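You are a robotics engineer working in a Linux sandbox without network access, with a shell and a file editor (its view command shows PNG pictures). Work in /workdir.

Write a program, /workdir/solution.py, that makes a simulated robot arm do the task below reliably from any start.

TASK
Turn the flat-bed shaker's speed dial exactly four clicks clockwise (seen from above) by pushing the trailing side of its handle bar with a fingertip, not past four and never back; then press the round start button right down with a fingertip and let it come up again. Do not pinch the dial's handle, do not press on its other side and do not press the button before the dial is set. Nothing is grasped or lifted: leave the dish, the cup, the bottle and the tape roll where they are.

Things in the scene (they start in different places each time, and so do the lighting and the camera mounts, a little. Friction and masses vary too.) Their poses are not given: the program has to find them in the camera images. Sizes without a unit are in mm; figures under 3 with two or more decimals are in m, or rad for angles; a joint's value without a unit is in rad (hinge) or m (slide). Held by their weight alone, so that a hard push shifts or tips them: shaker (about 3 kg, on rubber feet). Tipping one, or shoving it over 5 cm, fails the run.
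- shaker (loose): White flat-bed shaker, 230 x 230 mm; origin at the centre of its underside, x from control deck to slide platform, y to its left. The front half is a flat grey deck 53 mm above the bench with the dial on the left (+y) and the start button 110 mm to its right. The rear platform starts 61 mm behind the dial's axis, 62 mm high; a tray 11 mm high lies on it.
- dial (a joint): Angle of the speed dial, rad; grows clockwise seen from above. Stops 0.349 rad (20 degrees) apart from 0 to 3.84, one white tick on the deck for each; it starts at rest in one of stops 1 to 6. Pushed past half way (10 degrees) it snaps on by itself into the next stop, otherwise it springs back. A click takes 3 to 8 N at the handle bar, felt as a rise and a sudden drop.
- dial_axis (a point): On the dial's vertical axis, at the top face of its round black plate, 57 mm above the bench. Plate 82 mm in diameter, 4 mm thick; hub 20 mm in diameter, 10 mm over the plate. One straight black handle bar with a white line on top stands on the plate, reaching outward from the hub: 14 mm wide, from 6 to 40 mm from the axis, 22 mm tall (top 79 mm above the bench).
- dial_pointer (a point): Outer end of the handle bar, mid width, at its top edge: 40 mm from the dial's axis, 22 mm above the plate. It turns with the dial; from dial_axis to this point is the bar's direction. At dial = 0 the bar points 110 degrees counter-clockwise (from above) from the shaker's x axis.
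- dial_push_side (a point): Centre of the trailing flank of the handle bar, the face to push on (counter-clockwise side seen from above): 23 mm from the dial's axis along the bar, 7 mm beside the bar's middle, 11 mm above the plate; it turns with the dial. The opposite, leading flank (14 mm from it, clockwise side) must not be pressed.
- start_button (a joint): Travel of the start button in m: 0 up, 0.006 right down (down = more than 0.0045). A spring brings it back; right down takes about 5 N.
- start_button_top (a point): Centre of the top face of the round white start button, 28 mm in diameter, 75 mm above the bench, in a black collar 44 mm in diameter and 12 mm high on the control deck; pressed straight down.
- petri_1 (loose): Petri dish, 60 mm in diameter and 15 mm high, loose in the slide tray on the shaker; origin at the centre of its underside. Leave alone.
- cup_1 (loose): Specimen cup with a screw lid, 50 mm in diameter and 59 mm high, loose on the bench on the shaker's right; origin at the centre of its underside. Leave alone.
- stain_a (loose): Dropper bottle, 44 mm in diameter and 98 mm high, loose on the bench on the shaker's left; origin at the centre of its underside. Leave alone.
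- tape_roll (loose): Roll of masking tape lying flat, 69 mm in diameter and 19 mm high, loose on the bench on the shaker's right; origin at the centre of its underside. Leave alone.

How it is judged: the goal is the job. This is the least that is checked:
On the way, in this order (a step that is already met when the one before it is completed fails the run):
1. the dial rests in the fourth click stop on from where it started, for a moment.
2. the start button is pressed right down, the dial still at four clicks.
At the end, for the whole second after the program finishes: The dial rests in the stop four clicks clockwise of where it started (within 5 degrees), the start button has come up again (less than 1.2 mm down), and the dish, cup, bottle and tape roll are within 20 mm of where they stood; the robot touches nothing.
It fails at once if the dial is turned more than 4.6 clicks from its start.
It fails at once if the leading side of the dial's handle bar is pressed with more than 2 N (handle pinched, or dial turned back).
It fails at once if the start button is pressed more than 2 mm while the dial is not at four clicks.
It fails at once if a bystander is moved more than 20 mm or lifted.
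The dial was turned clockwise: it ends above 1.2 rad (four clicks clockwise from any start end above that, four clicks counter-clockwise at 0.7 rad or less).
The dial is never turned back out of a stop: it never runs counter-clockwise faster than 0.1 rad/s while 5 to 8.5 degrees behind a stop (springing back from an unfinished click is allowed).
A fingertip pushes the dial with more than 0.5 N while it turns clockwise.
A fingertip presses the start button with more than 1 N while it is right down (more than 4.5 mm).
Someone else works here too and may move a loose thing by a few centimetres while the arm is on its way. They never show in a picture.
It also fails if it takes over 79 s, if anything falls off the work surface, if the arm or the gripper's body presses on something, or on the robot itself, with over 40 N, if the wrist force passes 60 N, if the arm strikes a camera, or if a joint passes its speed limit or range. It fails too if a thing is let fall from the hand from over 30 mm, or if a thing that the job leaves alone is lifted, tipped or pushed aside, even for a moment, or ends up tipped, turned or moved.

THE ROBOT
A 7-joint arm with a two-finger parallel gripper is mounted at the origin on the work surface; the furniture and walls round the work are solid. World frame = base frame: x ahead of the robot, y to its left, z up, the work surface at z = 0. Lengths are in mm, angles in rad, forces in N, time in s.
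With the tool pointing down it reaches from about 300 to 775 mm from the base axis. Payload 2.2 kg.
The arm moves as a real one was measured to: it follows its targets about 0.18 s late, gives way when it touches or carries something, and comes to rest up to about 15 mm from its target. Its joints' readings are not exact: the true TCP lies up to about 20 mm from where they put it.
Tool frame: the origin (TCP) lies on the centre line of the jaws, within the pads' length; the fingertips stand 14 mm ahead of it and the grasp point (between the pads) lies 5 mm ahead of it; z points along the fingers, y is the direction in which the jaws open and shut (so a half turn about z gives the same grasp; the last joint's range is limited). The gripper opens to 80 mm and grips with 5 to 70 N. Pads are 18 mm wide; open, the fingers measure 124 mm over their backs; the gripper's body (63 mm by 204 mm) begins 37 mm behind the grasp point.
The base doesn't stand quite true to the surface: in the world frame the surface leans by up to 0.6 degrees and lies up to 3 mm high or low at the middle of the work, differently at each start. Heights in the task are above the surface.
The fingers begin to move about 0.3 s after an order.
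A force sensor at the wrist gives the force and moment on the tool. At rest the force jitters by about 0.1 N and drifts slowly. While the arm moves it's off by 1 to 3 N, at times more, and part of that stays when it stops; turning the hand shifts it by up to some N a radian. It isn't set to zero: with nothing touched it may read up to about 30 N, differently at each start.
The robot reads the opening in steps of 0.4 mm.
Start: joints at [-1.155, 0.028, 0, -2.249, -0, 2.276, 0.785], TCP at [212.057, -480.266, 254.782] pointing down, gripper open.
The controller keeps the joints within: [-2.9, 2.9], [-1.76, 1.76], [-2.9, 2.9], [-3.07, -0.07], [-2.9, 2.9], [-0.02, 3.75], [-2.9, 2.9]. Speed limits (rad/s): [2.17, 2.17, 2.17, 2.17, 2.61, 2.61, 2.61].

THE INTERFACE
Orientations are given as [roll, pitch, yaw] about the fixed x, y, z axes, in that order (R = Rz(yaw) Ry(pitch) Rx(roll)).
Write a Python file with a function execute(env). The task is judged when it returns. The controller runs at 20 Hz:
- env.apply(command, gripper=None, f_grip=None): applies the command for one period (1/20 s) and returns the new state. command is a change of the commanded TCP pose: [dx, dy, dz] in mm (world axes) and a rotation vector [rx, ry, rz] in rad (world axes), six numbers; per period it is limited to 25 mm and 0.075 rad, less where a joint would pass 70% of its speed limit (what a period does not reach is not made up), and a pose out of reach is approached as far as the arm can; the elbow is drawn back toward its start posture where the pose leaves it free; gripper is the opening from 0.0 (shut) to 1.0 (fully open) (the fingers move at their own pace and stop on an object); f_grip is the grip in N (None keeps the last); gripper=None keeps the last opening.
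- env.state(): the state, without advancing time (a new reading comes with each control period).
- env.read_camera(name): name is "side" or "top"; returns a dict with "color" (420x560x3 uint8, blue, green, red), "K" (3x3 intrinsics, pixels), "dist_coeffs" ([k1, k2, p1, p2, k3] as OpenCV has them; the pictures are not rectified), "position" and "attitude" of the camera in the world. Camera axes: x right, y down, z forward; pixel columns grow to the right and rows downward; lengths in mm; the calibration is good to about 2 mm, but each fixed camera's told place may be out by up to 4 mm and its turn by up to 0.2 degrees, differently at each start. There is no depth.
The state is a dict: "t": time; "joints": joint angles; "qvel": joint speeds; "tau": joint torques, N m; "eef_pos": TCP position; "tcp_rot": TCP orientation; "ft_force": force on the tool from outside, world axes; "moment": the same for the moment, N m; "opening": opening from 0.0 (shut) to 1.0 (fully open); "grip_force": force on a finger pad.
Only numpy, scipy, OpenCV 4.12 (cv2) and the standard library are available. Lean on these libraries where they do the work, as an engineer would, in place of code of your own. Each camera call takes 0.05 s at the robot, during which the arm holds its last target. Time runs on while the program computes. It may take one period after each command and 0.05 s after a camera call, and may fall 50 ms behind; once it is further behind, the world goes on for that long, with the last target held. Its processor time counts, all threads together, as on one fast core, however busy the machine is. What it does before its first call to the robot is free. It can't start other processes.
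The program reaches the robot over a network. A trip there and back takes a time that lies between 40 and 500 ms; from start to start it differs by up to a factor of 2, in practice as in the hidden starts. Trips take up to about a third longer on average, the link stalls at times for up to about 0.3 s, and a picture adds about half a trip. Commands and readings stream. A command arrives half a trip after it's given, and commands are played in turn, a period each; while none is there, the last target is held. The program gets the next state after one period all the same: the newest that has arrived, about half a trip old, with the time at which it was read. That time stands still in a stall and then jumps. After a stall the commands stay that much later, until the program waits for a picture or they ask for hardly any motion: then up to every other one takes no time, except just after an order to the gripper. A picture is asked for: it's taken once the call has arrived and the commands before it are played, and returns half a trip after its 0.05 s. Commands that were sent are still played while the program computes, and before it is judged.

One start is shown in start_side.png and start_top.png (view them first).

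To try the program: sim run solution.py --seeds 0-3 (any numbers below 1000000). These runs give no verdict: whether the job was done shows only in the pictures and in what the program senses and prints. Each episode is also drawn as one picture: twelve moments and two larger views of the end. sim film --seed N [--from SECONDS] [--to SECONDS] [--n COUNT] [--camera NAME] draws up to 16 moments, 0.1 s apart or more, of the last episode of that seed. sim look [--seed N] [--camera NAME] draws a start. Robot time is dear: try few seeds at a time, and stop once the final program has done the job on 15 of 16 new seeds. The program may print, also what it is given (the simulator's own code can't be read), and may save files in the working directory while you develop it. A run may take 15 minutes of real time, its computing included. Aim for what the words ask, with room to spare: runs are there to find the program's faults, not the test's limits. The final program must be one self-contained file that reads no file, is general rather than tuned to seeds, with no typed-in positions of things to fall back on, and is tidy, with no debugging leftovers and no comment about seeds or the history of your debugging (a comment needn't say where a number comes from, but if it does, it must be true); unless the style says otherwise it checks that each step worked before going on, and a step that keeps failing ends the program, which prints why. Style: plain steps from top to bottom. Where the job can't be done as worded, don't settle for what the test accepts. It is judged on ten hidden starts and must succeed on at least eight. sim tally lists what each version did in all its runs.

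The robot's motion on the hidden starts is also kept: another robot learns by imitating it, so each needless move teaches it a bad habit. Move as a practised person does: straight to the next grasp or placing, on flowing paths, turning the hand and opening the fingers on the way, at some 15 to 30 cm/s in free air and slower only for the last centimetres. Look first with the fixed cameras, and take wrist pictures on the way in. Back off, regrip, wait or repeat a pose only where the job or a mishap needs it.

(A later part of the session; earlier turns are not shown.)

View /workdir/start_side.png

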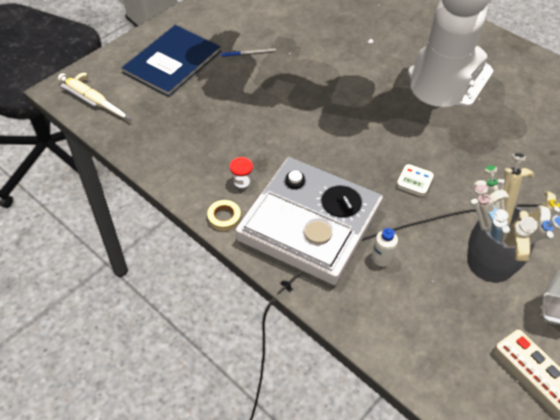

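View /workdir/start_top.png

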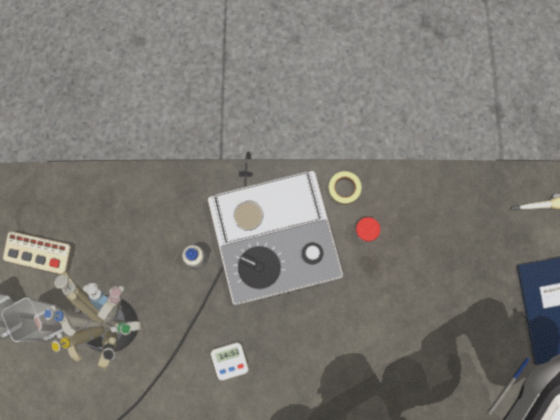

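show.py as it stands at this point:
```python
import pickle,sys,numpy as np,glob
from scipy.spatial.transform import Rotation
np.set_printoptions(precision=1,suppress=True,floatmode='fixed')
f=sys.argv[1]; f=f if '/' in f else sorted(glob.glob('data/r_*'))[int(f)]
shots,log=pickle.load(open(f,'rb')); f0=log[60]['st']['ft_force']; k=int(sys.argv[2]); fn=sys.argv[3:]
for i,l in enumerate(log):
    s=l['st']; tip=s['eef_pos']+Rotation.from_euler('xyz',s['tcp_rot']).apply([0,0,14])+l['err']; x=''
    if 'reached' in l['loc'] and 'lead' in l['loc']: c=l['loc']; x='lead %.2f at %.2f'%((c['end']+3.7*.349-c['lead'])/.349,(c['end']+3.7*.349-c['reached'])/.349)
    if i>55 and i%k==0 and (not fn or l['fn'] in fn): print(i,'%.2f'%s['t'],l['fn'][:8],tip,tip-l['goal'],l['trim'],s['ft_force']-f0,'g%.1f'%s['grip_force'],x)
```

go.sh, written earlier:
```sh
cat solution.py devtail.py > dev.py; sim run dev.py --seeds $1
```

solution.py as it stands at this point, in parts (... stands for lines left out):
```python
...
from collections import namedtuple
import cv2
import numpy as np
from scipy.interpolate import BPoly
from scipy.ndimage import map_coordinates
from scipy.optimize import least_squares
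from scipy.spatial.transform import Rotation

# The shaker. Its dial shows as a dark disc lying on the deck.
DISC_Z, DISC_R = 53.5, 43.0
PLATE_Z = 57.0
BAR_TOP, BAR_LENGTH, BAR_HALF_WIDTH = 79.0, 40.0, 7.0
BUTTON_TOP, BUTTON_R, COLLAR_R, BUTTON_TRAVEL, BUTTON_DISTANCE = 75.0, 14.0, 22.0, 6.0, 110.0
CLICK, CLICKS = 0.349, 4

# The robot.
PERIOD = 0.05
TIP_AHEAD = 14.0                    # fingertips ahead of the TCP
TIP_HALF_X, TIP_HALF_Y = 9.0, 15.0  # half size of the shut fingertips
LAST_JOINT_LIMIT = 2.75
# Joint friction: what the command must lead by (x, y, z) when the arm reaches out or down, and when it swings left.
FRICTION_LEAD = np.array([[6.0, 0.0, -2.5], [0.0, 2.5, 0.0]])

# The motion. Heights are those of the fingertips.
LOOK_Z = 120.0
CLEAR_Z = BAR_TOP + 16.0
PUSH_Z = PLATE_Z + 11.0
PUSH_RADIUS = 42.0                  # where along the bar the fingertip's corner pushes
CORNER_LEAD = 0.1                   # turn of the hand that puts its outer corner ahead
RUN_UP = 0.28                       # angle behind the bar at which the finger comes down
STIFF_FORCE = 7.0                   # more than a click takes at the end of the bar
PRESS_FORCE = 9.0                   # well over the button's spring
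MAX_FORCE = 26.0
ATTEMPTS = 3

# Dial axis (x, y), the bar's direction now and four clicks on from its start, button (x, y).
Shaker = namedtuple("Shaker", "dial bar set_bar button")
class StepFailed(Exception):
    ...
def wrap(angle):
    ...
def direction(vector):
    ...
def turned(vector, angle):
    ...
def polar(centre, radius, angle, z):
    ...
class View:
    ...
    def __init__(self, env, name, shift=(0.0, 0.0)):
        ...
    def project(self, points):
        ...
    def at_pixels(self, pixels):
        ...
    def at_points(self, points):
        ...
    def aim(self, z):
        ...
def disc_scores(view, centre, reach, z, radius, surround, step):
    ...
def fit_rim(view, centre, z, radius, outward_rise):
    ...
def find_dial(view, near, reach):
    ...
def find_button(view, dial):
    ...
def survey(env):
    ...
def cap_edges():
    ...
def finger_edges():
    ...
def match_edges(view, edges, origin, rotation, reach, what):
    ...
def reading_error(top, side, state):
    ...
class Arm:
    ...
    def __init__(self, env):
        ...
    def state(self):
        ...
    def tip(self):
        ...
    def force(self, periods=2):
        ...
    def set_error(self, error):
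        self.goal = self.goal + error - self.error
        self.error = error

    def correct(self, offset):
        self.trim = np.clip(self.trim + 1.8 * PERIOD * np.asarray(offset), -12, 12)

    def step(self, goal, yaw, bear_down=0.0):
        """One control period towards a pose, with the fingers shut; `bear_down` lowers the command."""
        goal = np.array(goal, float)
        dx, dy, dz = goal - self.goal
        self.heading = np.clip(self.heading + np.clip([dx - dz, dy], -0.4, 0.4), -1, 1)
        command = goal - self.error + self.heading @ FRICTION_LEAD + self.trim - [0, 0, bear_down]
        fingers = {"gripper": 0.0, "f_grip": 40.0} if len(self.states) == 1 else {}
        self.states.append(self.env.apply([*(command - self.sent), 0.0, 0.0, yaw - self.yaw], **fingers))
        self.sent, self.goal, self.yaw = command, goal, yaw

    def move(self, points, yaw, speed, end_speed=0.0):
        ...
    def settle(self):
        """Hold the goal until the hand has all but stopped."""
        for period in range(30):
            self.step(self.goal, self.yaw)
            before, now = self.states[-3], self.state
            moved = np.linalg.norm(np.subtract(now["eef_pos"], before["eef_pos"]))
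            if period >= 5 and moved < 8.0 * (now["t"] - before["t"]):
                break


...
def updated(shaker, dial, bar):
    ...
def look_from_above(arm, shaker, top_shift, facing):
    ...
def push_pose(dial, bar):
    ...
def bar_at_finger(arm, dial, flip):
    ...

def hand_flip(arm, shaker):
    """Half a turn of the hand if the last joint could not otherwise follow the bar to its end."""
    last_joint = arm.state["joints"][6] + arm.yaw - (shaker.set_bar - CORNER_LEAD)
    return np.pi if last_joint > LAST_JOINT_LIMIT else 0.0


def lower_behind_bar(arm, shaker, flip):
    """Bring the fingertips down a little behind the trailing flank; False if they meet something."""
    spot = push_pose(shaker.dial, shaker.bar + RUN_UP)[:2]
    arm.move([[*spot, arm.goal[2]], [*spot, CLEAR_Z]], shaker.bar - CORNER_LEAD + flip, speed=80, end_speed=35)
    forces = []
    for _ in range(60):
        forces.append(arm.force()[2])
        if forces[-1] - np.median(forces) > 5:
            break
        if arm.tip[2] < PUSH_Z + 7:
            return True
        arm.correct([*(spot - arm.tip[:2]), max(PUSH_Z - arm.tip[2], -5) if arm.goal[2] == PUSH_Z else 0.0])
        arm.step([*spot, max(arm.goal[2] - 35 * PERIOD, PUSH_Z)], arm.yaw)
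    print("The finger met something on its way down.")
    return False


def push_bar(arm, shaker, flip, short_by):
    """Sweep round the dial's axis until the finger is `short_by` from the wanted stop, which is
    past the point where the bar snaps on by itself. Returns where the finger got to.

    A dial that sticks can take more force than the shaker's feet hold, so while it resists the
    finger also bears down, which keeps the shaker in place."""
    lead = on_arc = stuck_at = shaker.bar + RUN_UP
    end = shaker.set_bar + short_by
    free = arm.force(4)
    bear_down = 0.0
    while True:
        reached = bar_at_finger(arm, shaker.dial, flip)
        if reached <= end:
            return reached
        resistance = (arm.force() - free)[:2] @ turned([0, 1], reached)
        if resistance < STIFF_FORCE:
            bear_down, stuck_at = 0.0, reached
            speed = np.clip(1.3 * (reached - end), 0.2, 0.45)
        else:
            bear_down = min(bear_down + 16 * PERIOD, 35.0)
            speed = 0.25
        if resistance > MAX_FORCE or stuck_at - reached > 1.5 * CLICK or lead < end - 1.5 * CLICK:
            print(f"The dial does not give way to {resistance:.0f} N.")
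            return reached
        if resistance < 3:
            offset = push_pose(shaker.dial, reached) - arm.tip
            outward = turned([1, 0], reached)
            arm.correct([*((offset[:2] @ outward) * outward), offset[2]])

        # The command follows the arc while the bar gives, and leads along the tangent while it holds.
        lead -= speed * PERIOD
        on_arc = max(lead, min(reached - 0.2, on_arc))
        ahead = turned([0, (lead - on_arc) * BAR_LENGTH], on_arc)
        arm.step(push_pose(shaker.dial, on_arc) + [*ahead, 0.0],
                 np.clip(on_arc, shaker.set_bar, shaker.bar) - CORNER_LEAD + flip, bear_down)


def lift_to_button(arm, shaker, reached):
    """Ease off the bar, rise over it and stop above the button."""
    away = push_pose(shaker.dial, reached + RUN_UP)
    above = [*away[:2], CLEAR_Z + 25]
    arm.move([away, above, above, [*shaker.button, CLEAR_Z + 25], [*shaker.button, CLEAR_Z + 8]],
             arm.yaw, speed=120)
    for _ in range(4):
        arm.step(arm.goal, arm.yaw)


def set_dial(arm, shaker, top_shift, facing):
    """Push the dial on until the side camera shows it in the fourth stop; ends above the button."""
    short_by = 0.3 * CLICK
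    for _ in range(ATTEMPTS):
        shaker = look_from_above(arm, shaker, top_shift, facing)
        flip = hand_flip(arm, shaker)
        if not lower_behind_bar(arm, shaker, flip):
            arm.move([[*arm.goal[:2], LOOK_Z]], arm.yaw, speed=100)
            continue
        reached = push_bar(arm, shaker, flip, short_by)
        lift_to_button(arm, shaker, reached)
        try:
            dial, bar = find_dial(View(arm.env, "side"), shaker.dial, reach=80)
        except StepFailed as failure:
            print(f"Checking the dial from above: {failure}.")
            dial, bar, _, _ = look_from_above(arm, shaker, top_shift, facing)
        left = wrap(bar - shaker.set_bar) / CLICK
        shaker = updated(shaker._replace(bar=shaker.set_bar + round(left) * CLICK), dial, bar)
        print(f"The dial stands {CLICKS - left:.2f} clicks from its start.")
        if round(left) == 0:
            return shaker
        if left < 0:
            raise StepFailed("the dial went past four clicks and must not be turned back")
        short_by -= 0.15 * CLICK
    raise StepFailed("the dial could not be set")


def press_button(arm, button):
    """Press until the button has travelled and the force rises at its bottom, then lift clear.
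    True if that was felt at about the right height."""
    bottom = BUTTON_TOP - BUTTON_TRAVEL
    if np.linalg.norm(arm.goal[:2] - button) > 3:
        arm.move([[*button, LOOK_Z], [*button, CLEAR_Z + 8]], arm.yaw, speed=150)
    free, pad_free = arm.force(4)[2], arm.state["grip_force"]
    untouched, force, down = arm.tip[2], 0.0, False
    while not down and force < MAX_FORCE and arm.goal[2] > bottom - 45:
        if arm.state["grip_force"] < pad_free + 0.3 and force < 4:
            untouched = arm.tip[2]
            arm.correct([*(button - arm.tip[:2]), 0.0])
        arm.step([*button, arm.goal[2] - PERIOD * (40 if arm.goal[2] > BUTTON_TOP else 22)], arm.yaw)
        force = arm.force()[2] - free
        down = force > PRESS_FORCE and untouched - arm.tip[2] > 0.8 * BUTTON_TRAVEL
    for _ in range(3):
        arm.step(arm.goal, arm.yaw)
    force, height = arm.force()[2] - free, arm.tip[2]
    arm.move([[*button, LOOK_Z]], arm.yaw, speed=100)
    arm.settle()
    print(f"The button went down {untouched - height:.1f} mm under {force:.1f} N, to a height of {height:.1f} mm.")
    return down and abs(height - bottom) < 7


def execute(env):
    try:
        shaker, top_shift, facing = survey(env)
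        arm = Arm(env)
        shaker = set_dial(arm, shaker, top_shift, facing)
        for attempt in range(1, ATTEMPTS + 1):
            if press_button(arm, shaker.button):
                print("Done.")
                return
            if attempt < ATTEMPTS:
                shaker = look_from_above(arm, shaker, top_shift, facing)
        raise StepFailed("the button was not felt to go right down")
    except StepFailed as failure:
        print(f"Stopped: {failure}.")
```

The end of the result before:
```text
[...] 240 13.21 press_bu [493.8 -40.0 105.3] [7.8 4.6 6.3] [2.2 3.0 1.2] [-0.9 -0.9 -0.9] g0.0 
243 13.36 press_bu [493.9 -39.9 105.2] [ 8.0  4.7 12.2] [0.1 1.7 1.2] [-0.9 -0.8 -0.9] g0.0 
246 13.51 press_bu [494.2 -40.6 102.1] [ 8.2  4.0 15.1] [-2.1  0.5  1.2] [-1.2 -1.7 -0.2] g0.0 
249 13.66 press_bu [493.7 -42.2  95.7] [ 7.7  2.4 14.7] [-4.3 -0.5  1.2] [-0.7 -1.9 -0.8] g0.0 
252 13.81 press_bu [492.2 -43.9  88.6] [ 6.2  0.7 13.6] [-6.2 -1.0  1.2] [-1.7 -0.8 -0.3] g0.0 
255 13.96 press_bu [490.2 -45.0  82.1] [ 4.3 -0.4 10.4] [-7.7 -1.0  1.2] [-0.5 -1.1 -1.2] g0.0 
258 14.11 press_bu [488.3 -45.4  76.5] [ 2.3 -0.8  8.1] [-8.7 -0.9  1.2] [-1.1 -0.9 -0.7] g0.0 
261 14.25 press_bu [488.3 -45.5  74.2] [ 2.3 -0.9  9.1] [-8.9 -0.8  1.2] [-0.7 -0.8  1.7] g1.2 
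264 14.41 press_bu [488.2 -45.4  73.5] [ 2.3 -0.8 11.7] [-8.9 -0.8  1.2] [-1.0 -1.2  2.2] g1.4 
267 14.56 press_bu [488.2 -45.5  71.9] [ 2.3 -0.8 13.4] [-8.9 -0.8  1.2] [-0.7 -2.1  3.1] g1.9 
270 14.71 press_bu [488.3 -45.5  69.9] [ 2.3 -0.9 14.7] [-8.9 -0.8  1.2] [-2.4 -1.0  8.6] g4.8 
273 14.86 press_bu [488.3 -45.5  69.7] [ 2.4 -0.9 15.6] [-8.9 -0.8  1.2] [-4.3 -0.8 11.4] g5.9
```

```bash
cd /workdir; python3 - <<'E'
s=open('solution.py').read()
def rep(a,b):
    global s
    assert a in s,a
    s=s.replace(a,b)
rep("1.8 * PERIOD * np.asarray(offset), -12, 12)","1.8 * PERIOD * np.clip(offset, -5, 5), -12, 12)")
rep("""(u - 1)
""","""(u - 1)
            self.trim *= 0.93
""")
rep("""    for _ in range(60):
        forces""","""    for period in range(60):
        forces""")
rep("""        arm.correct([*(spot - arm.tip[:2]), max(PUSH_Z - arm.tip[2], -5) if arm.goal[2] == PUSH_Z else 0.0])
""","""        if period >= LAG_PERIODS:
            arm.correct([*(spot - arm.tip[:2]), PUSH_Z - arm.tip[2] if arm.goal[2] == PUSH_Z else 0.0])
""")
rep("PERIOD = 0.05\n","PERIOD = 0.05\nLAG_PERIODS = 5                     # from a command to the reading that shows it, about\n")
rep("period >= 5 and","period >= LAG_PERIODS and")
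open('solution.py','w').write(s)
E
cat > summ.py <<'E'
import pickle,sys,numpy as np,glob
from scipy.spatial.transform import Rotation
np.set_printoptions(precision=1,suppress=True,floatmode='fixed',linewidth=200)
for f in sorted(glob.glob('data/r_*'))[-int(sys.argv[1]):]:
    shots,log=pickle.load(open(f,'rb')); tip=lambda l:l['st']['eef_pos']+Rotation.from_euler('xyz',l['st']['tcp_rot']).apply([0,0,14])+l['err']
    P=[l for l in log if l['fn']=='push_bar']; B=[l for l in log if l['fn']=='press_button']
    if not P: print(f,'no push'); continue
    at=np.array([(l['loc']['end']+3.7*.349-l['loc']['reached'])/.349 for l in P]); g=np.array([2*l['st']['grip_force'] for l in P])
    z=np.array([tip(l)[2] for l in P]); rad=np.array([-l['loc']['offset'][:2]@l['loc']['outward'] for l in P if 'offset' in l['loc']])
    pk=[g[(at>k-.4)&(at<k+.6)].max(initial=0) for k in range(4)]
    i=[k for k,l in enumerate(log) if l is P[-1]][0]; after=max(2*l['st']['grip_force'] for l in log[i+3:i+20])
    L=[l for l in log if l['fn']=='lower_behind_bar']
    print(f[-10:-4],'land %.2f touch %.2f'%(at[0],at[np.argmax(g>.5)]),'peaks',np.array(pk),'after %.1f'%after,'z %.1f..%.1f rad %.1f..%.1f'%(z.min(),z.max(),rad.min(),rad.max()),'lowF %.1f'%max(l['st']['grip_force'] for l in L),
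      'btn',(tip(B[-1])-B[-1]['goal'])[:2] if B else None,'q7 %.2f..%.2f'%(min(l['st']['joints'][6] for l in log),max(l['st']['joints'][6] for l in log)),'maxdt %.2f'%np.diff([l['st']['t'] for l in P]).max())
E
sh go.sh 12-17 | grep -v -E "drawn|data/"; python3 summ.py 6
```

```text
seed 12: ran (17.54 s)
  peaks (forces smoothed over 0.04 s; joint_speed as a share of its limit): {'wrist_N': 16.23, 'joint_speed': 0.28}
  printed:
      error [-11.3   2.2  -8.2]
      seen: moved [0.  0.1] bar -0.1 at [515. 163.] bar 38
      seen: moved [-0.  -0.1] bar -1.6 at [515. 163.] bar -44
    The dial stands 4.08 clicks from its start.
    The button went down 6.8 mm under 11.8 N, to a height of 69.1 mm.
    Done.
seed 13: ran (16.97 s)
  peaks (forces smoothed over 0.04 s; joint_speed as a share of its limit): {'wrist_N': 13.5, 'joint_speed': 0.41}
  printed:
      error [-15.5   2.   -8.5]
      seen: moved [0.2 0.1] bar 0.4 at [541. 137.] bar 81
      seen: moved [-0.3 -0.1] bar -0.4 at [541. 137.] bar 0
    The dial stands 4.02 clicks from its start.
    The button went down 8.5 mm under 11.5 N, to a height of 69.5 mm.
    Done.
seed 14: ran (16.23 s)
  peaks (forces smoothed over 0.04 s; joint_speed as a share of its limit): {'wrist_N': 12.9, 'joint_speed': 0.45}
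  printed:
      error [-5.8  2.2 -7.1]
      seen: moved [0.1 0.2] bar -0.2 at [519.  67.] bar 10
      seen: moved [ 0.  -0.2] bar -1.9 at [519.  67.] bar -72
    The dial stands 4.10 clicks from its start.
    The button went down 7.2 mm under 10.4 N, to a height of 70.8 mm.
    Done.
seed 15: ran (16.57 s)
  peaks (forces smoothed over 0.04 s; joint_speed as a share of its limit): {'wrist_N': 14.78, 'joint_speed': 0.33}
  printed:
      error [-11.8   6.6  -6.8]
      seen: moved [-0.1  0. ] bar 0.0 at [544. 139.] bar 11
      seen: moved [-0.  -0.1] bar 0.0 at [544. 138.] bar -69
    The dial stands 4.00 clicks from its start.
    The button went down 8.5 mm under 11.6 N, to a height of 67.7 mm.
    Done.
seed 16: ran (15.67 s, 0.05 s of it while the program computed)
  peaks (forces smoothed over 0.04 s; joint_speed as a share of its limit): {'wrist_N': 14.7, 'joint_speed': 0.42}
  printed:
      error [-7.   1.6 -9.2]
      seen: moved [ 0.1 -0. ] bar 0.2 at [528.  30.] bar 24
      seen: moved [-0.2  0.1] bar -0.9 at [528.  30.] bar -57
    The dial stands 4.05 clicks from its start.
    The button went down 8.3 mm under 12.4 N, to a height of 71.4 mm.
    Done.
seed 17: ran (16.49 s)
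  peaks (forces smoothed over 0.04 s; joint_speed as a share of its limit): {'wrist_N': 13.72, 'joint_speed': 0.37}
  printed:
      error [-11.5   0.3  -8. ]
      seen: moved [-0.1  0. ] bar -0.3 at [539. -38.] bar 65
      seen: moved [0.1 0. ] bar -1.9 at [539. -38.] bar -16
    The dial stands 4.09 clicks from its start.
    The button went down 8.0 mm under 10.6 N, to a height of 69.4 mm.
    Done.
6 run
176083 land -0.65 touch -0.04 peaks [5.7 4.8 4.0 4.7] after 2.9 z 65.6..73.2 rad -3.7..5.7 lowF 0.0 btn [ 2.1 -0.5] q7 0.69..1.85 maxdt 0.05
176184 land -0.63 touch -0.00 peaks [5.7 3.7 4.6 6.0] after 2.9 z 66.0..71.9 rad -2.8..5.7 lowF 0.0 btn [-0.5 -0.0] q7 0.42..2.10 maxdt 0.05
180745 land -0.71 touch -0.05 peaks [7.9 4.8 5.1 3.6] after 0.0 z 66.3..71.6 rad -5.0..1.6 lowF 0.0 btn [ 2.2 -0.1] q7 -0.08..1.05 maxdt 0.06
183843 land -0.63 touch -0.01 peaks [3.6 3.9 4.5 4.1] after 0.0 z 66.1..71.9 rad -3.0..4.5 lowF 0.0 btn [ 2.1 -0.3] q7 0.66..2.21 maxdt 0.06
206917 land -0.34 touch -0.08 peaks [4.1 7.6 6.2 3.6] after 0.0 z 65.5..73.2 rad -8.8..3.2 lowF 0.0 btn [ 1.3 -0.3] q7 -0.12..1.04 maxdt 0.05
207748 land -0.67 touch -0.14 peaks [3.7 3.2 9.7 3.2] after 3.0 z 66.0..73.3 rad -4.5..5.0 lowF 0.0 btn [ 2.5 -0.2] q7 0.34..1.73 maxdt 0.05
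```

```bash
cd /workdir; python3 show.py -1 1 push_bar | cut -d' ' -f1,4- | tail -62; echo;  python3 show.py -2 2 push_bar lower_behind_bar| cut -d' ' -f1,4-
```

```text
116 [549.8  64.4  66.3] [-5.5  3.0 -1.7] [ 4.3  1.3 -0.1] [-4.5  1.2  1.1] g1.8 lead 0.41 at -0.01
117 [550.1  64.2  66.5] [-5.9  3.5 -1.5] [ 4.3  1.3 -0.1] [-3.8  1.1 -0.6] g1.5 lead 0.48 at 0.00
118 [550.7  63.9  66.5] [-5.9  3.8 -1.5] [ 4.3  1.3 -0.1] [-3.1  0.8 -0.3] g1.3 lead 0.54 at 0.03
119 [551.7  63.3  66.6] [-5.7  3.8 -1.4] [4.4 1.3 0.0] [-3.3  0.5 -0.8] g1.0 lead 0.60 at 0.08
120 [553.0  62.5  66.7] [-5.0  3.7 -1.3] [4.5 1.3 0.1] [-2.1  0.1 -0.6] g0.7 lead 0.67 at 0.15
121 [554.6  61.5  66.9] [-4.0  3.3 -1.1] [4.5 1.3 0.3] [-1.0 -0.2 -0.6] g0.4 lead 0.73 at 0.24
122 [556.4  60.3  67.1] [-2.8  2.8 -0.9] [4.5 1.4 0.4] [-0.2 -0.6 -0.4] g0.1 lead 0.80 at 0.36
123 [558.4  58.8  67.4] [-1.4  2.0 -0.6] [4.5 1.3 0.4] [-0.1 -1.4  0.3] g0.0 lead 0.86 at 0.48
124 [560.3  57.3  67.7] [-0.1  1.3 -0.3] [4.4 1.3 0.5] [ 0.9 -0.5 -0.3] g0.0 lead 0.93 at 0.62
125 [561.9  55.9  67.9] [ 0.9  0.6 -0.1] [4.3 1.3 0.5] [ 0.1 -0.3 -1.4] g0.0 lead 0.99 at 0.76
126 [562.7  55.0  67.9] [ 1.1  0.5 -0.1] [4.2 1.3 0.5] [-1.3  1.3 -0.0] g1.5 lead 1.06 at 0.89
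127 [563.0  55.2  67.9] [ 0.9  1.4 -0.1] [4.0 1.3 0.5] [-1.0  0.7  0.1] g0.5 lead 1.12 at 0.97
128 [563.4  55.2  68.0] [ 0.8  2.2 -0.0] [3.8 1.3 0.5] [-1.4  0.5 -0.8] g0.5 lead 1.18 at 0.95
129 [563.8  55.2  68.0] [ 0.6  2.9 -0.0] [3.5 1.2 0.5] [-1.5  0.2 -0.4] g0.8 lead 1.25 at 0.95
130 [564.1  55.1  67.9] [ 0.5  3.7 -0.1] [3.3 1.2 0.5] [-1.1  0.3  0.2] g0.8 lead 1.31 at 0.96
131 [564.5  55.1  67.9] [ 0.4  4.4 -0.1] [3.0 1.2 0.6] [-1.5  1.4  0.2] g1.1 lead 1.38 at 0.97
132 [564.8  55.0  67.9] [ 0.2  5.2 -0.1] [2.7 1.2 0.6] [-0.9  1.3  0.1] g1.3 lead 1.44 at 0.97
133 [565.2  54.9  68.0] [ 0.2  5.9 -0.0] [2.3 1.1 0.6] [-0.9  1.8 -0.4] g1.3 lead 1.51 at 0.98
134 [565.5  54.9  68.0] [0.2 6.7 0.0] [1.9 1.1 0.6] [-1.4  2.1  0.2] g1.6 lead 1.57 at 0.99
135 [565.9  54.7  68.1] [0.6 7.4 0.1] [1.5 1.1 0.6] [-1.8  1.5 -0.3] g1.4 lead 1.64 at 1.00
136 [566.3  54.5  68.0] [1.0 8.1 0.0] [1.1 1.1 0.6] [-1.3  1.9  0.2] g1.6 lead 1.70 at 1.01
137 [566.7  54.0  68.1] [1.4 8.5 0.1] [0.7 1.0 0.6] [-0.2  2.5 -0.4] g1.4 lead 1.77 at 1.02
138 [567.1  53.3  68.1] [1.7 8.6 0.1] [0.2 1.0 0.6] [ 0.7  1.4 -1.2] g1.2 lead 1.83 at 1.06
139 [567.4  52.2  68.2] [1.7 8.4 0.2] [-0.2  1.0  0.5] [ 1.3  0.8 -0.9] g1.0 lead 1.89 at 1.11
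140 [567.6  50.8  68.2] [1.6 7.8 0.2] [-0.6  1.0  0.5] [ 0.8  0.5 -0.9] g0.8 lead 1.96 at 1.20
141 [567.8  48.9  68.2] [1.1 6.8 0.2] [-1.0  1.0  0.5] [ 0.8 -0.8 -0.6] g0.4 lead 2.02 at 1.31
142 [568.0  46.7  68.3] [0.5 5.4 0.3] [-1.3  1.0  0.5] [ 0.1 -0.6 -0.2] g0.0 lead 2.09 at 1.45
143 [568.1  44.3  68.2] [-0.2  4.0  0.2] [-1.5  1.1  0.5] [ 0.0 -1.0 -1.0] g0.0 lead 2.15 at 1.61
144 [568.3  42.1  68.0] [-0.3  2.7  0.0] [-1.7  1.1  0.4] [-0.0  2.6 -0.9] g2.7 lead 2.22 at 1.79
145 [568.5  42.1  68.1] [-0.2  3.6  0.1] [-1.7  1.1  0.4] [ 1.9  0.5 -1.0] g1.1 lead 2.28 at 1.96
146 [568.9  42.0  68.3] [-0.0  4.4  0.3] [-1.9  1.2  0.4] [ 2.1  1.0 -2.3] g1.1 lead 2.35 at 1.95
147 [569.4  41.8  68.3] [0.4 5.1 0.3] [-2.0  1.2  0.4] [ 1.5  2.0 -1.8] g1.5 lead 2.41 at 1.95
148 [569.9  41.7  68.3] [0.7 6.0 0.3] [-2.2  1.2  0.4] [ 2.4  0.5 -0.2] g1.4 lead 2.47 at 1.96
149 [570.3  41.5  68.2] [1.0 6.7 0.2] [-2.4  1.3  0.3] [ 1.9  0.6 -0.6] g1.7 lead 2.54 at 1.96
150 [570.7  41.4  68.3] [1.8 7.4 0.3] [-2.7  1.4  0.3] [ 1.8  2.0 -0.7] g1.8 lead 2.60 at 1.97
151 [571.1  41.2  68.3] [2.5 8.0 0.3] [-3.0  1.5  0.3] [ 1.4  1.8 -0.8] g2.0 lead 2.67 at 1.97
152 [571.4  41.1  68.3] [3.2 8.7 0.3] [-3.3  1.6  0.3] [ 2.3  1.7 -0.6] g2.2 lead 2.73 at 1.98
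153 [571.6  41.0  68.3] [3.7 9.4 0.3] [-3.6  1.7  0.2] [ 3.1  2.9 -1.8] g2.6 lead 2.80 at 1.98
154 [571.6  40.8  68.3] [ 4.0 10.1  0.3] [-3.6  1.7  0.2] [ 4.3  3.2 -2.1] g3.0 lead 2.86 at 2.00
155 [571.6  40.8  68.4] [ 4.4 10.8  0.4] [-3.6  1.7  0.2] [ 5.7  3.0 -1.8] g3.3 lead 2.93 at 2.01
156 [571.7  40.6  68.4] [ 4.9 11.5  0.4] [-3.6  1.7  0.2] [ 5.8  3.6 -2.1] g3.4 lead 2.99 at 2.02
157 [571.8  40.6  68.4] [ 5.3 12.3  0.4] [-3.6  1.7  0.2] [ 6.0  3.7 -2.4] g3.5 lead 3.05 at 2.02
158 [571.8  40.5  68.5] [ 5.8 13.0  0.5] [-3.6  1.7  0.2] [ 6.5  3.8 -3.0] g3.7 lead 3.12 at 2.02
159 [571.9  40.5  68.5] [ 6.3 13.7  0.5] [-3.6  1.7  0.2] [ 6.8  4.0 -2.8] g3.7 lead 3.18 at 2.03
160 [571.9  40.3  68.5] [ 6.7 14.4  0.5] [-3.6  1.7  0.2] [ 6.8  4.2 -3.2] g3.8 lead 3.25 at 2.03
161 [572.0  40.3  68.5] [ 7.2 15.2  0.5] [-3.6  1.7  0.2] [ 6.8  4.4 -3.3] g3.9 lead 3.31 at 2.04
162 [572.0  40.3  68.5] [ 7.6 15.9  0.5] [-3.6  1.7  0.2] [ 6.9  4.5 -3.1] g4.0 lead 3.38 at 2.04
163 [572.0  40.2  68.5] [ 8.0 16.6  0.5] [-3.6  1.7  0.2] [ 7.0  4.9 -3.4] g4.1 lead 3.44 at 2.04
164 [572.0  40.2  68.6] [ 8.3 17.1  0.6] [-3.6  1.7  0.2] [ 7.0  5.2 -3.4] g4.1 lead 3.48 at 2.05
165 [572.0  40.2  68.5] [ 8.5 17.5  0.5] [-3.6  1.7  0.2] [ 7.0  5.4 -3.5] g4.2 lead 3.51 at 2.05
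166 [572.1  40.1  68.6] [ 8.8 17.8  0.6] [-3.6  1.7  0.2] [ 7.2  5.8 -3.3] g4.3 lead 3.55 at 2.05
167 [572.1  40.0  68.5] [ 9.0 18.2  0.5] [-3.6  1.7  0.2] [ 7.0  5.9 -3.1] g4.5 lead 3.58 at 2.05
168 [572.1  40.0  68.4] [ 9.2 18.6  0.4] [-3.6  1.7  0.2] [ 6.8  6.2 -2.5] g4.7 lead 3.62 at 2.06
169 [572.1  39.9  68.4] [ 9.5 18.9  0.4] [-3.6  1.7  0.2] [ 6.8  6.5 -2.2] g4.9 lead 3.66 at 2.06
170 [572.1  39.3  68.3] [ 9.7 18.8  0.3] [-3.6  1.7  0.2] [ 6.1  2.1 -0.6] g2.6 lead 3.69 at 2.07
171 [571.8  36.9  68.0] [ 9.7 17.1 -0.0] [-3.6  1.7  0.2] [4.1 0.3 2.1] g1.9 lead 3.76 at 2.11
172 [571.0  33.3  67.6] [ 8.8 14.3 -0.4] [-3.6  1.7  0.2] [ 0.4 -0.9  0.4] g0.4 lead 3.82 at 2.28
173 [568.7  29.2  66.1] [ 5.9 11.1 -1.9] [-3.8  1.7  0.3] [1.7 2.3 2.2] g3.8 lead 3.89 at 2.55
174 [567.8  26.6  66.0] [ 3.6  9.8 -2.0] [-3.8  1.7  0.5] [0.1 0.6 2.1] g1.6 lead 3.94 at 2.92
175 [566.8  24.9  66.5] [ 1.3  9.4 -1.5] [-3.6  1.6  0.6] [ 1.3  0.1 -0.5] g0.6 lead 3.97 at 3.21
176 [565.8  22.8  66.5] [-0.7  8.6 -1.5] [-3.4  1.4  0.8] [-0.4 -0.5  0.4] g0.0 lead 4.00 at 3.42
177 [565.1  20.2  66.2] [-1.1  6.4 -1.8] [-3.1  1.1  0.9] [ 0.1 -0.9 -0.9] g0.1 lead 4.03 at 3.66

78 [528.0  -7.2 107.8] [ 6.8 -7.2 16.3] [0.0 0.0 0.0] [1.7 0.9 1.9] g0.0 
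80 [527.4   1.2 103.8] [ 6.2  1.2 15.8] [0.0 0.0 0.0] [-0.4  1.3  0.0] g0.0 
82 [526.9   5.7  98.4] [ 5.7  5.7 13.9] [-0.5 -0.4  0.0] [0.3 0.1 0.7] g0.0 
84 [526.6   6.2  93.2] [ 5.4  6.2 12.2] [-1.4 -1.3  0.0] [-0.6 -0.7  0.2] g0.0 
86 [526.3   4.9  88.7] [ 5.1  4.9 11.2] [-2.3 -2.2  0.0] [-0.6 -0.4  0.3] g0.0 
88 [526.2   3.4  84.9] [ 5.0  3.5 10.9] [-3.2 -3.0  0.0] [-0.6  0.4  0.8] g0.0 
90 [526.0   2.3  81.5] [ 4.8  2.3 11.0] [-4.0 -3.6  0.0] [ 0.1 -0.2  0.3] g0.0 
92 [525.9   1.2  78.3] [ 4.7  1.3 10.3] [-4.9 -3.9  0.0] [-0.4 -0.2  0.9] g0.0 
94 [525.7   0.5  75.0] [4.5 0.5 7.0] [-5.7 -4.1 -0.9] [-0.6  0.1  0.1] g0.0 
96 [525.3  -0.2  71.5] [ 2.4 -0.9  3.5] [-5.6 -3.7 -1.8] [-0.6 -0.1 -0.3] g0.0 lead -0.66 at -0.34
98 [524.7  -0.7  68.6] [ 0.1 -2.1  0.6] [-5.5 -3.2 -2.3] [ 0.2 -0.1  0.1] g0.0 lead -0.53 at -0.37
100 [524.5  -0.9  66.9] [-1.9 -2.9 -1.1] [-5.3 -2.7 -2.3] [ 0.3 -0.2  0.5] g0.0 lead -0.40 at -0.40
102 [524.5  -0.3  66.0] [-3.7 -2.8 -2.0] [-5.2 -2.1 -2.1] [-0.4 -0.1  0.4] g0.0 lead -0.27 at -0.41
104 [524.6   0.9  65.8] [-5.4 -2.0 -2.2] [-5.0 -1.7 -1.7] [-0.2  0.1  0.2] g0.0 lead -0.14 at -0.43
106 [524.6   2.4  65.6] [-7.3 -0.9 -2.4] [-5.0 -1.6 -1.3] [-0.3 -0.1  0.4] g0.0 lead -0.01 at -0.45
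108 [524.6   3.6  65.5] [-9.0  0.4 -2.5] [-5.0 -1.8 -0.9] [-0.3 -0.4  0.0] g0.0 lead 0.11 at -0.50
110 [525.1   4.5  65.7] [-10.2   2.1  -2.3] [-5.1 -2.2 -0.4] [-0.0 -0.5  0.2] g0.0 lead 0.24 at -0.53
112 [526.4   4.8  66.4] [-10.5   3.2  -1.6] [-5.3 -2.7 -0.0] [0.0 0.1 0.1] g0.0 lead 0.37 at -0.50
114 [528.1   3.8  67.3] [-10.6   2.3  -0.7] [-5.4 -3.2  0.2] [-1.0 -0.3 -0.3] g0.0 lead 0.50 at -0.38
116 [529.8   1.4  68.1] [-10.7  -0.5   0.1] [-5.5 -3.3  0.3] [-0.4  0.3  0.2] g0.0 lead 0.63 at -0.19
118 [531.1  -0.7  68.3] [-11.4  -3.2   0.3] [-5.2 -2.8  0.3] [-2.1  2.9  0.9] g1.8 lead 0.76 at 0.03
120 [531.5  -0.2  68.2] [-12.6  -1.9   0.2] [-4.9 -2.1  0.2] [-2.5  2.2  0.7] g1.9 lead 0.89 at 0.08
122 [531.9   0.7  68.3] [-13.7  -0.1   0.3] [-4.7 -1.8  0.2] [-4.8  1.5  1.7] g2.0 lead 1.02 at 0.12
124 [532.5   1.4  68.4] [-14.6   1.6   0.4] [-4.7 -1.8  0.2] [-4.6  0.7  1.8] g1.9 lead 1.15 at 0.14
126 [534.2   1.1  68.6] [-14.4   2.1   0.6] [-4.7 -1.8  0.2] [-2.3  2.3  0.0] g1.3 lead 1.28 at 0.21
128 [537.2   0.2  68.6] [-13.2   1.2   0.6] [-4.5 -1.5  0.2] [-0.1  1.6  0.4] g0.5 lead 1.40 at 0.41
130 [540.9  -2.5  68.7] [-11.8  -1.8   0.7] [-4.0 -0.7  0.0] [0.2 0.9 0.4] g0.0 lead 1.53 at 0.71
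132 [542.5  -3.1  68.5] [-13.0  -3.3   0.5] [-3.5 -0.3 -0.0] [-3.5  1.1  2.4] g1.8 lead 1.66 at 1.16
134 [543.0  -2.3  68.7] [-13.4  -0.9   0.7] [-3.5 -0.3 -0.0] [-3.6  1.6  0.8] g1.7 lead 1.79 at 1.08
136 [544.1  -0.8  68.6] [-13.4   2.0   0.6] [-3.5 -0.3 -0.0] [-4.3  1.2  1.6] g2.1 lead 1.92 at 1.11
138 [545.0   0.2  68.6] [-13.6   4.5   0.6] [-3.5 -0.3 -0.0] [-4.6  1.2  2.2] g2.1 lead 2.05 at 1.13
140 [546.5  -0.5  68.8] [-13.3   5.0   0.8] [-3.5 -0.3 -0.0] [-3.3  0.7  0.9] g1.4 lead 2.18 at 1.19
142 [549.3  -2.6  68.8] [-12.3   3.4   0.8] [-3.2 -0.0 -0.1] [-0.9  0.7  0.2] g0.4 lead 2.31 at 1.41
144 [552.9  -6.0  68.9] [-11.4   0.2   0.9] [-2.3  0.6 -0.2] [-0.5  0.0  0.6] g0.0 lead 2.44 at 1.76
146 [554.2  -6.6  68.7] [-12.2   0.4   0.7] [-1.4  1.2 -0.4] [-3.5  1.6  2.8] g1.6 lead 2.56 at 2.18
148 [555.2  -6.0  68.8] [-12.3   2.4   0.8] [-1.4  1.2 -0.4] [-3.5  2.6 -0.0] g1.8 lead 2.69 at 2.09
150 [556.6  -5.0  68.6] [-11.5   5.0   0.6] [-1.4  1.2 -0.4] [-5.1  2.8  1.8] g2.1 lead 2.82 at 2.12
152 [557.9  -4.5  68.6] [-10.7   7.3   0.6] [-1.4  1.2 -0.4] [-4.5  1.7  2.2] g1.9 lead 2.95 at 2.14
154 [559.6  -5.4  68.5] [-9.8  7.8  0.5] [-1.4  1.2 -0.4] [-2.8  2.5  0.7] g1.2 lead 3.08 at 2.22
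156 [562.0  -8.0  68.4] [-9.0  6.4  0.4] [-1.4  1.2 -0.4] [-1.8  1.2  0.3] g0.3 lead 3.21 at 2.42
158 [564.9 -11.6  68.3] [-8.4  4.0  0.3] [-0.6  1.4 -0.4] [-0.7  1.1  0.9] g0.0 lead 3.34 at 2.72
160 [566.7 -13.6  67.9] [-7.5  3.0 -0.1] [ 0.3  1.5 -0.5] [-2.9  2.7  3.2] g1.6 lead 3.43 at 3.07
162 [567.8 -13.4  68.1] [-7.0  4.2  0.1] [ 1.1  1.5 -0.5] [-2.6  1.8  0.3] g1.5 lead 3.51 at 3.08
164 [569.2 -13.0  68.0] [-6.2  5.7 -0.0] [ 1.8  1.6 -0.5] [-2.9  3.2  1.0] g1.4 lead 3.59 at 3.11
166 [570.3 -12.8  67.9] [-5.5  6.9 -0.1] [ 1.8  1.6 -0.5] [-2.9  3.1  1.6] g1.6 lead 3.66 at 3.11
168 [571.1 -12.8  67.8] [-4.9  7.9 -0.2] [ 1.8  1.6 -0.5] [-3.8  3.0  2.1] g1.8 lead 3.74 at 3.13
170 [572.1 -13.3  67.8] [-4.0  8.3 -0.2] [ 1.8  1.6 -0.5] [-3.1  3.3  1.6] g1.4 lead 3.81 at 3.16
172 [573.3 -15.0  67.7] [-3.4  7.4 -0.3] [ 1.8  1.6 -0.5] [-2.3  1.8  1.3] g0.9 lead 3.87 at 3.25
174 [574.9 -17.1  67.7] [-2.5  6.1 -0.3] [ 1.8  1.6 -0.5] [-1.3  0.9  0.6] g0.4 lead 3.93 at 3.39
176 [576.3 -19.3  67.5] [-1.3  4.6 -0.5] [ 1.7  1.6 -0.4] [-0.7  0.7  0.2] g0.1 lead 3.99 at 3.54
178 [577.7 -21.9  67.4] [-0.2  2.9 -0.6] [ 1.5  1.6 -0.3] [-0.3  0.0  0.8] g0.0 lead 4.04 at 3.70
```

```bash
cd /workdir; cp solution.py v_beardown.py; python3 - <<'E'
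s=open('solution.py').read()
def rep(a,b):
    global s
    assert a in s,a
    s=s.replace(a,b)
rep("def step(self, goal, yaw, bear_down=0.0):\n        \"\"\"One control period towards a pose, with the fingers shut; `bear_down` lowers the command.\"\"\"",
"def step(self, goal, yaw, extra=0.0):\n        \"\"\"One control period towards a pose, with the fingers shut; `extra` is added to the command.\"\"\"")
rep("self.trim - [0, 0, bear_down]","self.trim + extra")
rep("STIFF_FORCE = 7.0 ","STIFF_FORCE = 6.5 ")
a=s.index("def push_bar"); b=s.index("def lift_to_button")
s=s[:a]+'''def nudge_loose(arm, dial, flip, pose):
    """Free a dial that sticks; False if it stays stuck. A harder steady push would slide the
    shaker, and wind up the soft arm so far that it shot through the next stop. A short nudge
    loads a held bar but can't carry the arm far, and its downward slant keeps the shaker in place."""
    stuck_at = bar_at_finger(arm, dial, flip)
    slant = np.array([*turned([0, -1], stuck_at), -0.5])
    for size in (0, 7, 13, 19, 25, 31, 37):
        for share in (0.5, 1.0, 0.5):
            arm.step(*pose, extra=share * size * slant)
        until = arm.state["t"] + (0.5 if size else 0.1)
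        while arm.state["t"] < until:
            arm.step(*pose)
            if stuck_at - bar_at_finger(arm, dial, flip) > 0.3 * CLICK:
                print(f"The dial stuck and came loose with a nudge of {size} mm.")
                return True
    return False


def push_bar(arm, shaker, flip, short_by):
    """Sweep round the dial's axis until the finger is `short_by` from the wanted stop, which is
    past the point where the bar snaps on by itself. Returns where the finger got to."""
    leads = [shaker.bar + RUN_UP]
    on_arc = leads[0]
    end = shaker.set_bar + short_by
    free = arm.force(4)
    while True:
        reached = bar_at_finger(arm, shaker.dial, flip)
        if reached <= end:
            return reached
        resistance = min((state["ft_force"] - free)[:2] @ turned([0, 1], reached) for state in arm.states[-2:])
        stuck = resistance > STIFF_FORCE
        if stuck:
            lead = leads[-LAG_PERIODS:][0]
        else:
            lead = leads[-1] - PERIOD * (0.2 if resistance > 4.5 else np.clip(1.3 * (reached - end), 0.2, 0.45))
        leads.append(lead)
        if resistance < 3:
            offset = push_pose(shaker.dial, reached) - arm.tip
            outward = turned([1, 0], reached)
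            arm.correct([*((offset[:2] @ outward) * outward), offset[2]])

        # The command follows the arc while the bar gives, and leads along the tangent while it holds.
        on_arc = max(lead, min(reached - 0.2, on_arc))
        ahead = turned([0, (lead - on_arc) * BAR_LENGTH], on_arc)
        pose = (push_pose(shaker.dial, on_arc) + [*ahead, 0.0],
                np.clip(on_arc, shaker.set_bar, shaker.bar) - CORNER_LEAD + flip)
        if lead < end - 2 * CLICK or (stuck and not nudge_loose(arm, shaker.dial, flip, pose)):
            print("The dial does not give way.")
            return reached
        arm.step(*pose)


'''+s[b:]
open('solution.py','w').write(s)
E
cat > go1.sh <<'E'
(sed "s/CLICK, CLICKS = 0.349, 4/CLICK, CLICKS = 0.349, $2/" solution.py; cat devtail.py) > dev.py; sim run dev.py --seeds $1
E
sh go1.sh 11 1; python3 show.py -1 1 push_bar nudge_loose move | awk '$1>125 && $1<230' | cut -d' ' -f1,3-
```

```text
seed 11: ran (16.42 s)
  peaks (forces smoothed over 0.04 s; joint_speed as a share of its limit): {'wrist_N': 15.48, 'joint_speed': 0.33}
  printed:
      error [-2.6  3.  -4. ]
      seen: moved [0.2 0.1] bar 0.3 at [522.  59.] bar 72
    The dial stuck and came loose with a nudge of 19 mm.
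      seen: moved [-0.2 -0.1] bar -0.1 at [522.  59.] bar 52
    The dial stands 1.01 clicks from its start.
    The button went down 7.9 mm under 12.1 N, to a height of 69.7 mm.
    Done.
    data/r_9224435221.pkl
seed 11 drawn, picture: /workdir/pics/film_28_11.png
1 run
126 push_bar [510.9  97.1  67.8] [-9.9 -2.5 -0.2] [-3.9 -1.9 -0.1] [-3.9  0.4  1.5] g1.9 lead 3.71 at 3.07
127 push_bar [511.0  97.5  67.9] [-10.2  -2.0  -0.1] [-3.9 -1.9 -0.1] [-5.1 -0.2  1.4] g2.2 lead 3.75 at 3.08
128 push_bar [511.1  97.9  67.9] [-10.7  -1.3  -0.1] [-3.9 -1.9 -0.1] [-4.7  0.0  0.2] g2.1 lead 3.79 at 3.09
129 push_bar [511.2  98.4  67.9] [-11.1  -0.6  -0.1] [-3.9 -1.9 -0.1] [-5.3 -0.8  0.7] g2.1 lead 3.83 at 3.09
130 push_bar [511.2  98.7  68.0] [-11.5  -0.0   0.0] [-3.9 -1.9 -0.1] [-5.2 -0.3  0.9] g2.1 lead 3.87 at 3.10
131 push_bar [511.3  98.9  68.0] [-11.9   0.4   0.0] [-3.9 -1.9 -0.1] [-5.4  0.5  0.7] g2.3 lead 3.91 at 3.10
132 push_bar [511.4  99.0  68.1] [-12.2   0.7   0.1] [-3.9 -1.9 -0.1] [-5.6  0.5  1.2] g2.5 lead 3.94 at 3.11
133 push_bar [511.4  99.1  68.1] [-12.5   1.0   0.1] [-3.9 -1.9 -0.1] [-5.9  0.9  0.9] g2.7 lead 3.97 at 3.11
134 push_bar [511.5  99.1  68.1] [-12.7   1.2   0.1] [-3.9 -1.9 -0.1] [-5.8  1.6  1.5] g2.9 lead 4.00 at 3.12
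135 push_bar [511.5  99.2  68.1] [-13.1   1.4   0.1] [-3.9 -1.9 -0.1] [-6.1  1.9  1.4] g3.1 lead 4.02 at 3.12
136 push_bar [511.6  99.2  68.1] [-13.4   1.6   0.1] [-3.9 -1.9 -0.1] [-6.3  1.8  1.5] g3.2 lead 4.05 at 3.12
137 push_bar [511.6  99.2  68.1] [-13.7   1.8   0.1] [-3.9 -1.9 -0.1] [-6.1  2.1  1.4] g3.4 lead 4.08 at 3.13
138 push_bar [511.6  99.2  68.1] [-14.0   2.0   0.1] [-3.9 -1.9 -0.1] [-6.3  2.4  1.2] g3.5 lead 4.11 at 3.13
139 push_bar [511.7  99.2  68.1] [-14.3   2.2   0.1] [-3.9 -1.9 -0.1] [-6.8  2.4  1.3] g3.6 lead 4.14 at 3.13
140 push_bar [511.7  99.2  68.2] [-14.6   2.4   0.2] [-3.9 -1.9 -0.1] [-7.0  2.9  1.3] g3.7 lead 4.17 at 3.14
141 nudge_lo [511.7  99.2  68.1] [-13.2   1.6   0.1] [-3.9 -1.9 -0.1] [-7.1  2.8  1.8] g3.8 
142 nudge_lo [511.8  99.3  68.2] [-13.2   1.6   0.2] [-3.9 -1.9 -0.1] [-7.3  2.7  1.7] g3.9 
143 nudge_lo [511.8  99.3  68.2] [-13.2   1.6   0.2] [-3.9 -1.9 -0.1] [-7.3  3.0  1.8] g4.0 
144 nudge_lo [511.8  99.3  68.2] [-13.2   1.6   0.2] [-3.9 -1.9 -0.1] [-6.9  2.8  1.9] g4.0 
145 nudge_lo [511.7  99.4  68.1] [-13.3   1.8   0.1] [-3.9 -1.9 -0.1] [-6.8  1.9  2.0] g3.6 
146 nudge_lo [511.7  99.4  68.1] [-13.3   1.7   0.1] [-3.9 -1.9 -0.1] [-6.8  1.8  2.2] g3.6 
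147 nudge_lo [511.7  99.5  68.1] [-13.3   1.8   0.1] [-3.9 -1.9 -0.1] [-6.5  1.8  2.4] g3.6 
148 nudge_lo [511.7  99.4  68.1] [-13.3   1.8   0.1] [-3.9 -1.9 -0.1] [-6.7  1.6  2.6] g3.6 
149 nudge_lo [511.7  99.4  68.1] [-13.3   1.8   0.1] [-3.9 -1.9 -0.1] [-6.8  1.8  2.7] g3.6 
150 nudge_lo [511.8  99.4  68.2] [-13.1   1.7   0.2] [-3.9 -1.9 -0.1] [-7.8  2.5  2.3] g4.1 
151 nudge_lo [512.0  99.4  68.1] [-13.0   1.7   0.1] [-3.9 -1.9 -0.1] [-8.6  2.9  3.0] g4.9 
152 nudge_lo [511.9  99.5  68.1] [-13.1   1.8   0.1] [-3.9 -1.9 -0.1] [-8.4  2.1  3.5] g4.4 
153 nudge_lo [511.9  99.5  68.1] [-13.1   1.8   0.1] [-3.9 -1.9 -0.1] [-8.2  1.6  3.5] g4.2 
154 nudge_lo [511.9  99.5  68.0] [-13.1   1.9   0.0] [-3.9 -1.9 -0.1] [-8.0  1.9  3.7] g4.2 
155 nudge_lo [511.8  99.6  68.0] [-13.1   1.9  -0.0] [-3.9 -1.9 -0.1] [-8.2  1.8  3.8] g4.2 
156 nudge_lo [511.9  99.5  68.0] [-13.1   1.9   0.0] [-3.9 -1.9 -0.1] [-8.2  1.8  3.9] g4.2 
157 nudge_lo [511.9  99.5  68.0] [-13.1   1.9   0.0] [-3.9 -1.9 -0.1] [-8.1  1.8  4.1] g4.2 
158 nudge_lo [511.8  99.6  68.0] [-13.1   1.9  -0.0] [-3.9 -1.9 -0.1] [-8.0  1.7  4.2] g4.2 
159 nudge_lo [511.8  99.6  68.0] [-13.1   1.9  -0.0] [-3.9 -1.9 -0.1] [-8.0  1.7  4.2] g4.2 
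160 nudge_lo [511.8  99.6  67.9] [-13.2   1.9  -0.1] [-3.9 -1.9 -0.1] [-8.1  1.7  4.3] g4.2 
161 nudge_lo [511.8  99.5  68.0] [-13.2   1.9  -0.0] [-3.9 -1.9 -0.1] [-8.0  1.7  4.4] g4.2 
162 nudge_lo [511.9  99.6  68.0] [-13.1   1.9  -0.0] [-3.9 -1.9 -0.1] [-8.3  1.8  4.4] g4.3 
163 nudge_lo [512.1  99.5  68.1] [-12.9   1.8   0.1] [-3.9 -1.9 -0.1] [-10.0   2.8   3.6] g5.1 
164 nudge_lo [512.4  99.4  68.1] [-12.6   1.8   0.1] [-3.9 -1.9 -0.1] [-11.7   3.2   5.8] g6.5 
165 nudge_lo [512.2  99.5  68.0] [-12.7   1.8  -0.0] [-3.9 -1.9 -0.1] [-10.2   1.7   6.1] g5.6 
166 nudge_lo [512.2  99.6  67.9] [-12.8   2.0  -0.1] [-3.9 -1.9 -0.1] [-9.7  1.3  5.9] g5.1 
167 nudge_lo [512.1  99.7  67.9] [-12.8   2.0  -0.1] [-3.9 -1.9 -0.1] [-9.8  1.5  6.2] g5.2 
168 nudge_lo [512.1  99.6  67.9] [-12.8   2.0  -0.1] [-3.9 -1.9 -0.1] [-9.7  1.4  6.2] g5.2 
169 nudge_lo [512.1  99.7  67.9] [-12.9   2.0  -0.1] [-3.9 -1.9 -0.1] [-9.8  1.5  6.4] g5.2 
170 nudge_lo [512.1  99.6  67.9] [-12.9   2.0  -0.1] [-3.9 -1.9 -0.1] [-9.8  1.5  6.5] g5.2 
171 nudge_lo [512.1  99.6  67.9] [-12.9   2.0  -0.1] [-3.9 -1.9 -0.1] [-9.7  1.5  6.5] g5.2 
172 nudge_lo [512.1  99.7  67.9] [-12.9   2.0  -0.1] [-3.9 -1.9 -0.1] [-9.8  1.4  6.5] g5.2 
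173 nudge_lo [512.1  99.7  67.9] [-12.9   2.0  -0.1] [-3.9 -1.9 -0.1] [-9.8  1.5  6.7] g5.2 
174 nudge_lo [512.1  99.7  67.9] [-12.9   2.0  -0.1] [-3.9 -1.9 -0.1] [-9.6  1.6  6.7] g5.2 
175 nudge_lo [512.1  99.7  67.9] [-12.9   2.0  -0.1] [-3.9 -1.9 -0.1] [-9.7  1.6  6.7] g5.2 
176 nudge_lo [512.4  99.5  68.0] [-12.6   1.8   0.0] [-3.9 -1.9 -0.1] [-12.0   3.8   5.9] g6.3 
177 nudge_lo [513.1  99.3  68.0] [-11.9   1.6  -0.0] [-3.9 -1.9 -0.1] [-5.2  1.1  1.2] g1.6 
178 nudge_lo [516.1  98.3  68.1] [-8.9  0.7  0.1] [-3.9 -1.9 -0.1] [-1.4  0.9  0.6] g0.6 
179 push_bar [518.7  96.8  68.2] [-6.3 -0.9  0.2] [-3.9 -1.9 -0.1] [-0.7 -0.7 -0.8] g0.0 lead 4.05 at 3.14
180 push_bar [519.6  95.1  68.1] [-6.6 -4.9  0.1] [-3.8 -1.6 -0.1] [-0.6 -0.6 -0.6] g0.0 lead 4.08 at 3.70
181 move [519.9  93.9  68.1] [-5.8 -6.0  0.0] [-3.5 -1.5 -0.1] [-1.0 -0.3 -1.2] g0.0 
182 move [520.0  93.0  68.0] [-4.1 -6.8 -0.4] [-3.3 -1.4 -0.1] [-0.9 -0.7 -0.8] g0.0 
183 move [520.1  92.9  68.0] [-2.0 -6.8 -1.8] [-3.0 -1.3 -0.1] [-0.8  0.5 -0.6] g0.2 
184 move [520.2  93.2  68.1] [ 0.4 -6.2 -4.5] [-2.8 -1.2 -0.1] [-0.9 -0.5 -0.4] g0.1 
185 move [520.4  93.6  68.2] [ 2.5 -5.4 -8.3] [-2.6 -1.1 -0.1] [-0.1 -1.2 -1.1] g0.0 
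186 move [520.2  94.2  68.1] [  4.1  -4.1 -13.1] [-2.4 -1.0 -0.0] [-0.4 -0.5 -0.9] g0.0 
187 move [520.1  95.0  68.2] [  5.6  -2.0 -18.5] [-2.3 -1.0 -0.0] [-0.3 -0.8 -0.9] g0.0 
188 move [520.0  95.6  68.1] [  7.0   1.0 -24.3] [-2.1 -0.9 -0.0] [-0.3 -0.5 -1.4] g0.0 
189 move [519.8  96.1  68.5] [  8.4   5.3 -29.6] [-2.0 -0.8 -0.0] [-0.3 -0.3 -1.5] g0.0 
190 move [519.4  96.4  69.8] [  9.5  11.0 -33.3] [-1.8 -0.8 -0.0] [-0.6  0.1 -1.8] g0.0 
191 move [519.0  96.2  72.0] [ 10.6  17.4 -34.9] [-1.7 -0.7 -0.0] [ 0.1  0.3 -1.8] g0.0 
192 move [518.3  95.4  75.4] [ 11.5  24.1 -34.6] [-1.6 -0.7 -0.0] [-0.1 -0.3 -1.8] g0.0 
193 move [517.6  94.0  79.8] [ 12.4  30.7 -32.3] [-1.5 -0.6 -0.0] [-0.8  0.2 -1.5] g0.0 
194 move [516.8  91.8  85.0] [ 13.1  36.8 -28.6] [-1.4 -0.6 -0.0] [-0.8  0.1 -0.7] g0.0 
195 move [516.1  89.3  89.8] [ 13.9  42.9 -24.8] [-1.3 -0.5 -0.0] [-0.8  0.4 -0.6] g0.0 
196 move [515.0  85.1  95.5] [ 14.4  47.4 -19.7] [-1.2 -0.5 -0.0] [-0.9 -0.3 -0.8] g0.0 
197 move [513.6  78.9 101.5] [ 14.5  49.7 -13.9] [-1.1 -0.5 -0.0] [-1.3  0.8 -1.2] g0.0 
198 move [512.4  73.4 105.3] [ 14.8  52.8 -10.3] [-1.0 -0.4 -0.0] [-1.2 -0.5 -1.1] g0.0 
199 move [510.6  64.4 109.3] [14.5 52.1 -6.0] [-0.9 -0.4 -0.0] [-1.2  1.0 -1.4] g0.0 
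200 move [509.2  57.1 111.3] [14.5 52.9 -3.6] [-0.9 -0.4 -0.0] [ 0.2 -0.5 -0.7] g0.0 
201 move [507.1  46.4 113.2] [13.8 49.9 -1.2] [-0.8 -0.4 -0.0] [-1.3  0.1 -1.0] g0.0 
202 move [505.5  38.4 113.8] [13.5 49.2  0.2] [-0.8 -0.3 -0.0] [-0.8 -0.9  0.1] g0.0 
203 move [503.1  27.4 114.1] [12.3 45.1  1.3] [-0.7 -0.3 -0.0] [-1.8 -0.7 -1.2] g0.0 
204 move [501.1  18.1 113.9] [11.3 42.1  2.0] [-0.7 -0.3 -0.0] [-1.1  1.2 -0.8] g0.0 
205 move [499.0   9.3 113.4] [10.2 38.9  2.7] [-0.6 -0.3 -0.0] [-0.5 -1.2 -0.6] g0.0 
206 move [497.0   1.0 112.8] [ 9.2 35.5  3.3] [-0.6 -0.2 -0.0] [-0.6 -2.1 -1.5] g0.0 
207 move [495.1  -6.9 112.1] [ 8.0 31.7  4.0] [-0.5 -0.2 -0.0] [-0.4 -1.1 -1.0] g0.0 
208 move [493.4 -14.1 111.3] [ 6.8 27.5  4.8] [-0.5 -0.2 -0.0] [-1.1 -0.8 -0.3] g0.0 
209 move [491.9 -20.8 110.6] [ 5.7 22.8  5.6] [-0.5 -0.2 -0.0] [-1.7 -0.7 -0.9] g0.0 
210 move [491.0 -25.9 110.1] [ 4.9 18.5  6.5] [-0.4 -0.2 -0.0] [-1.6 -1.0 -1.4] g0.0 
211 move [490.1 -32.2 109.6] [ 4.0 12.3  6.6] [-0.4 -0.2 -0.0] [-0.8 -0.6 -1.0] g0.0
```

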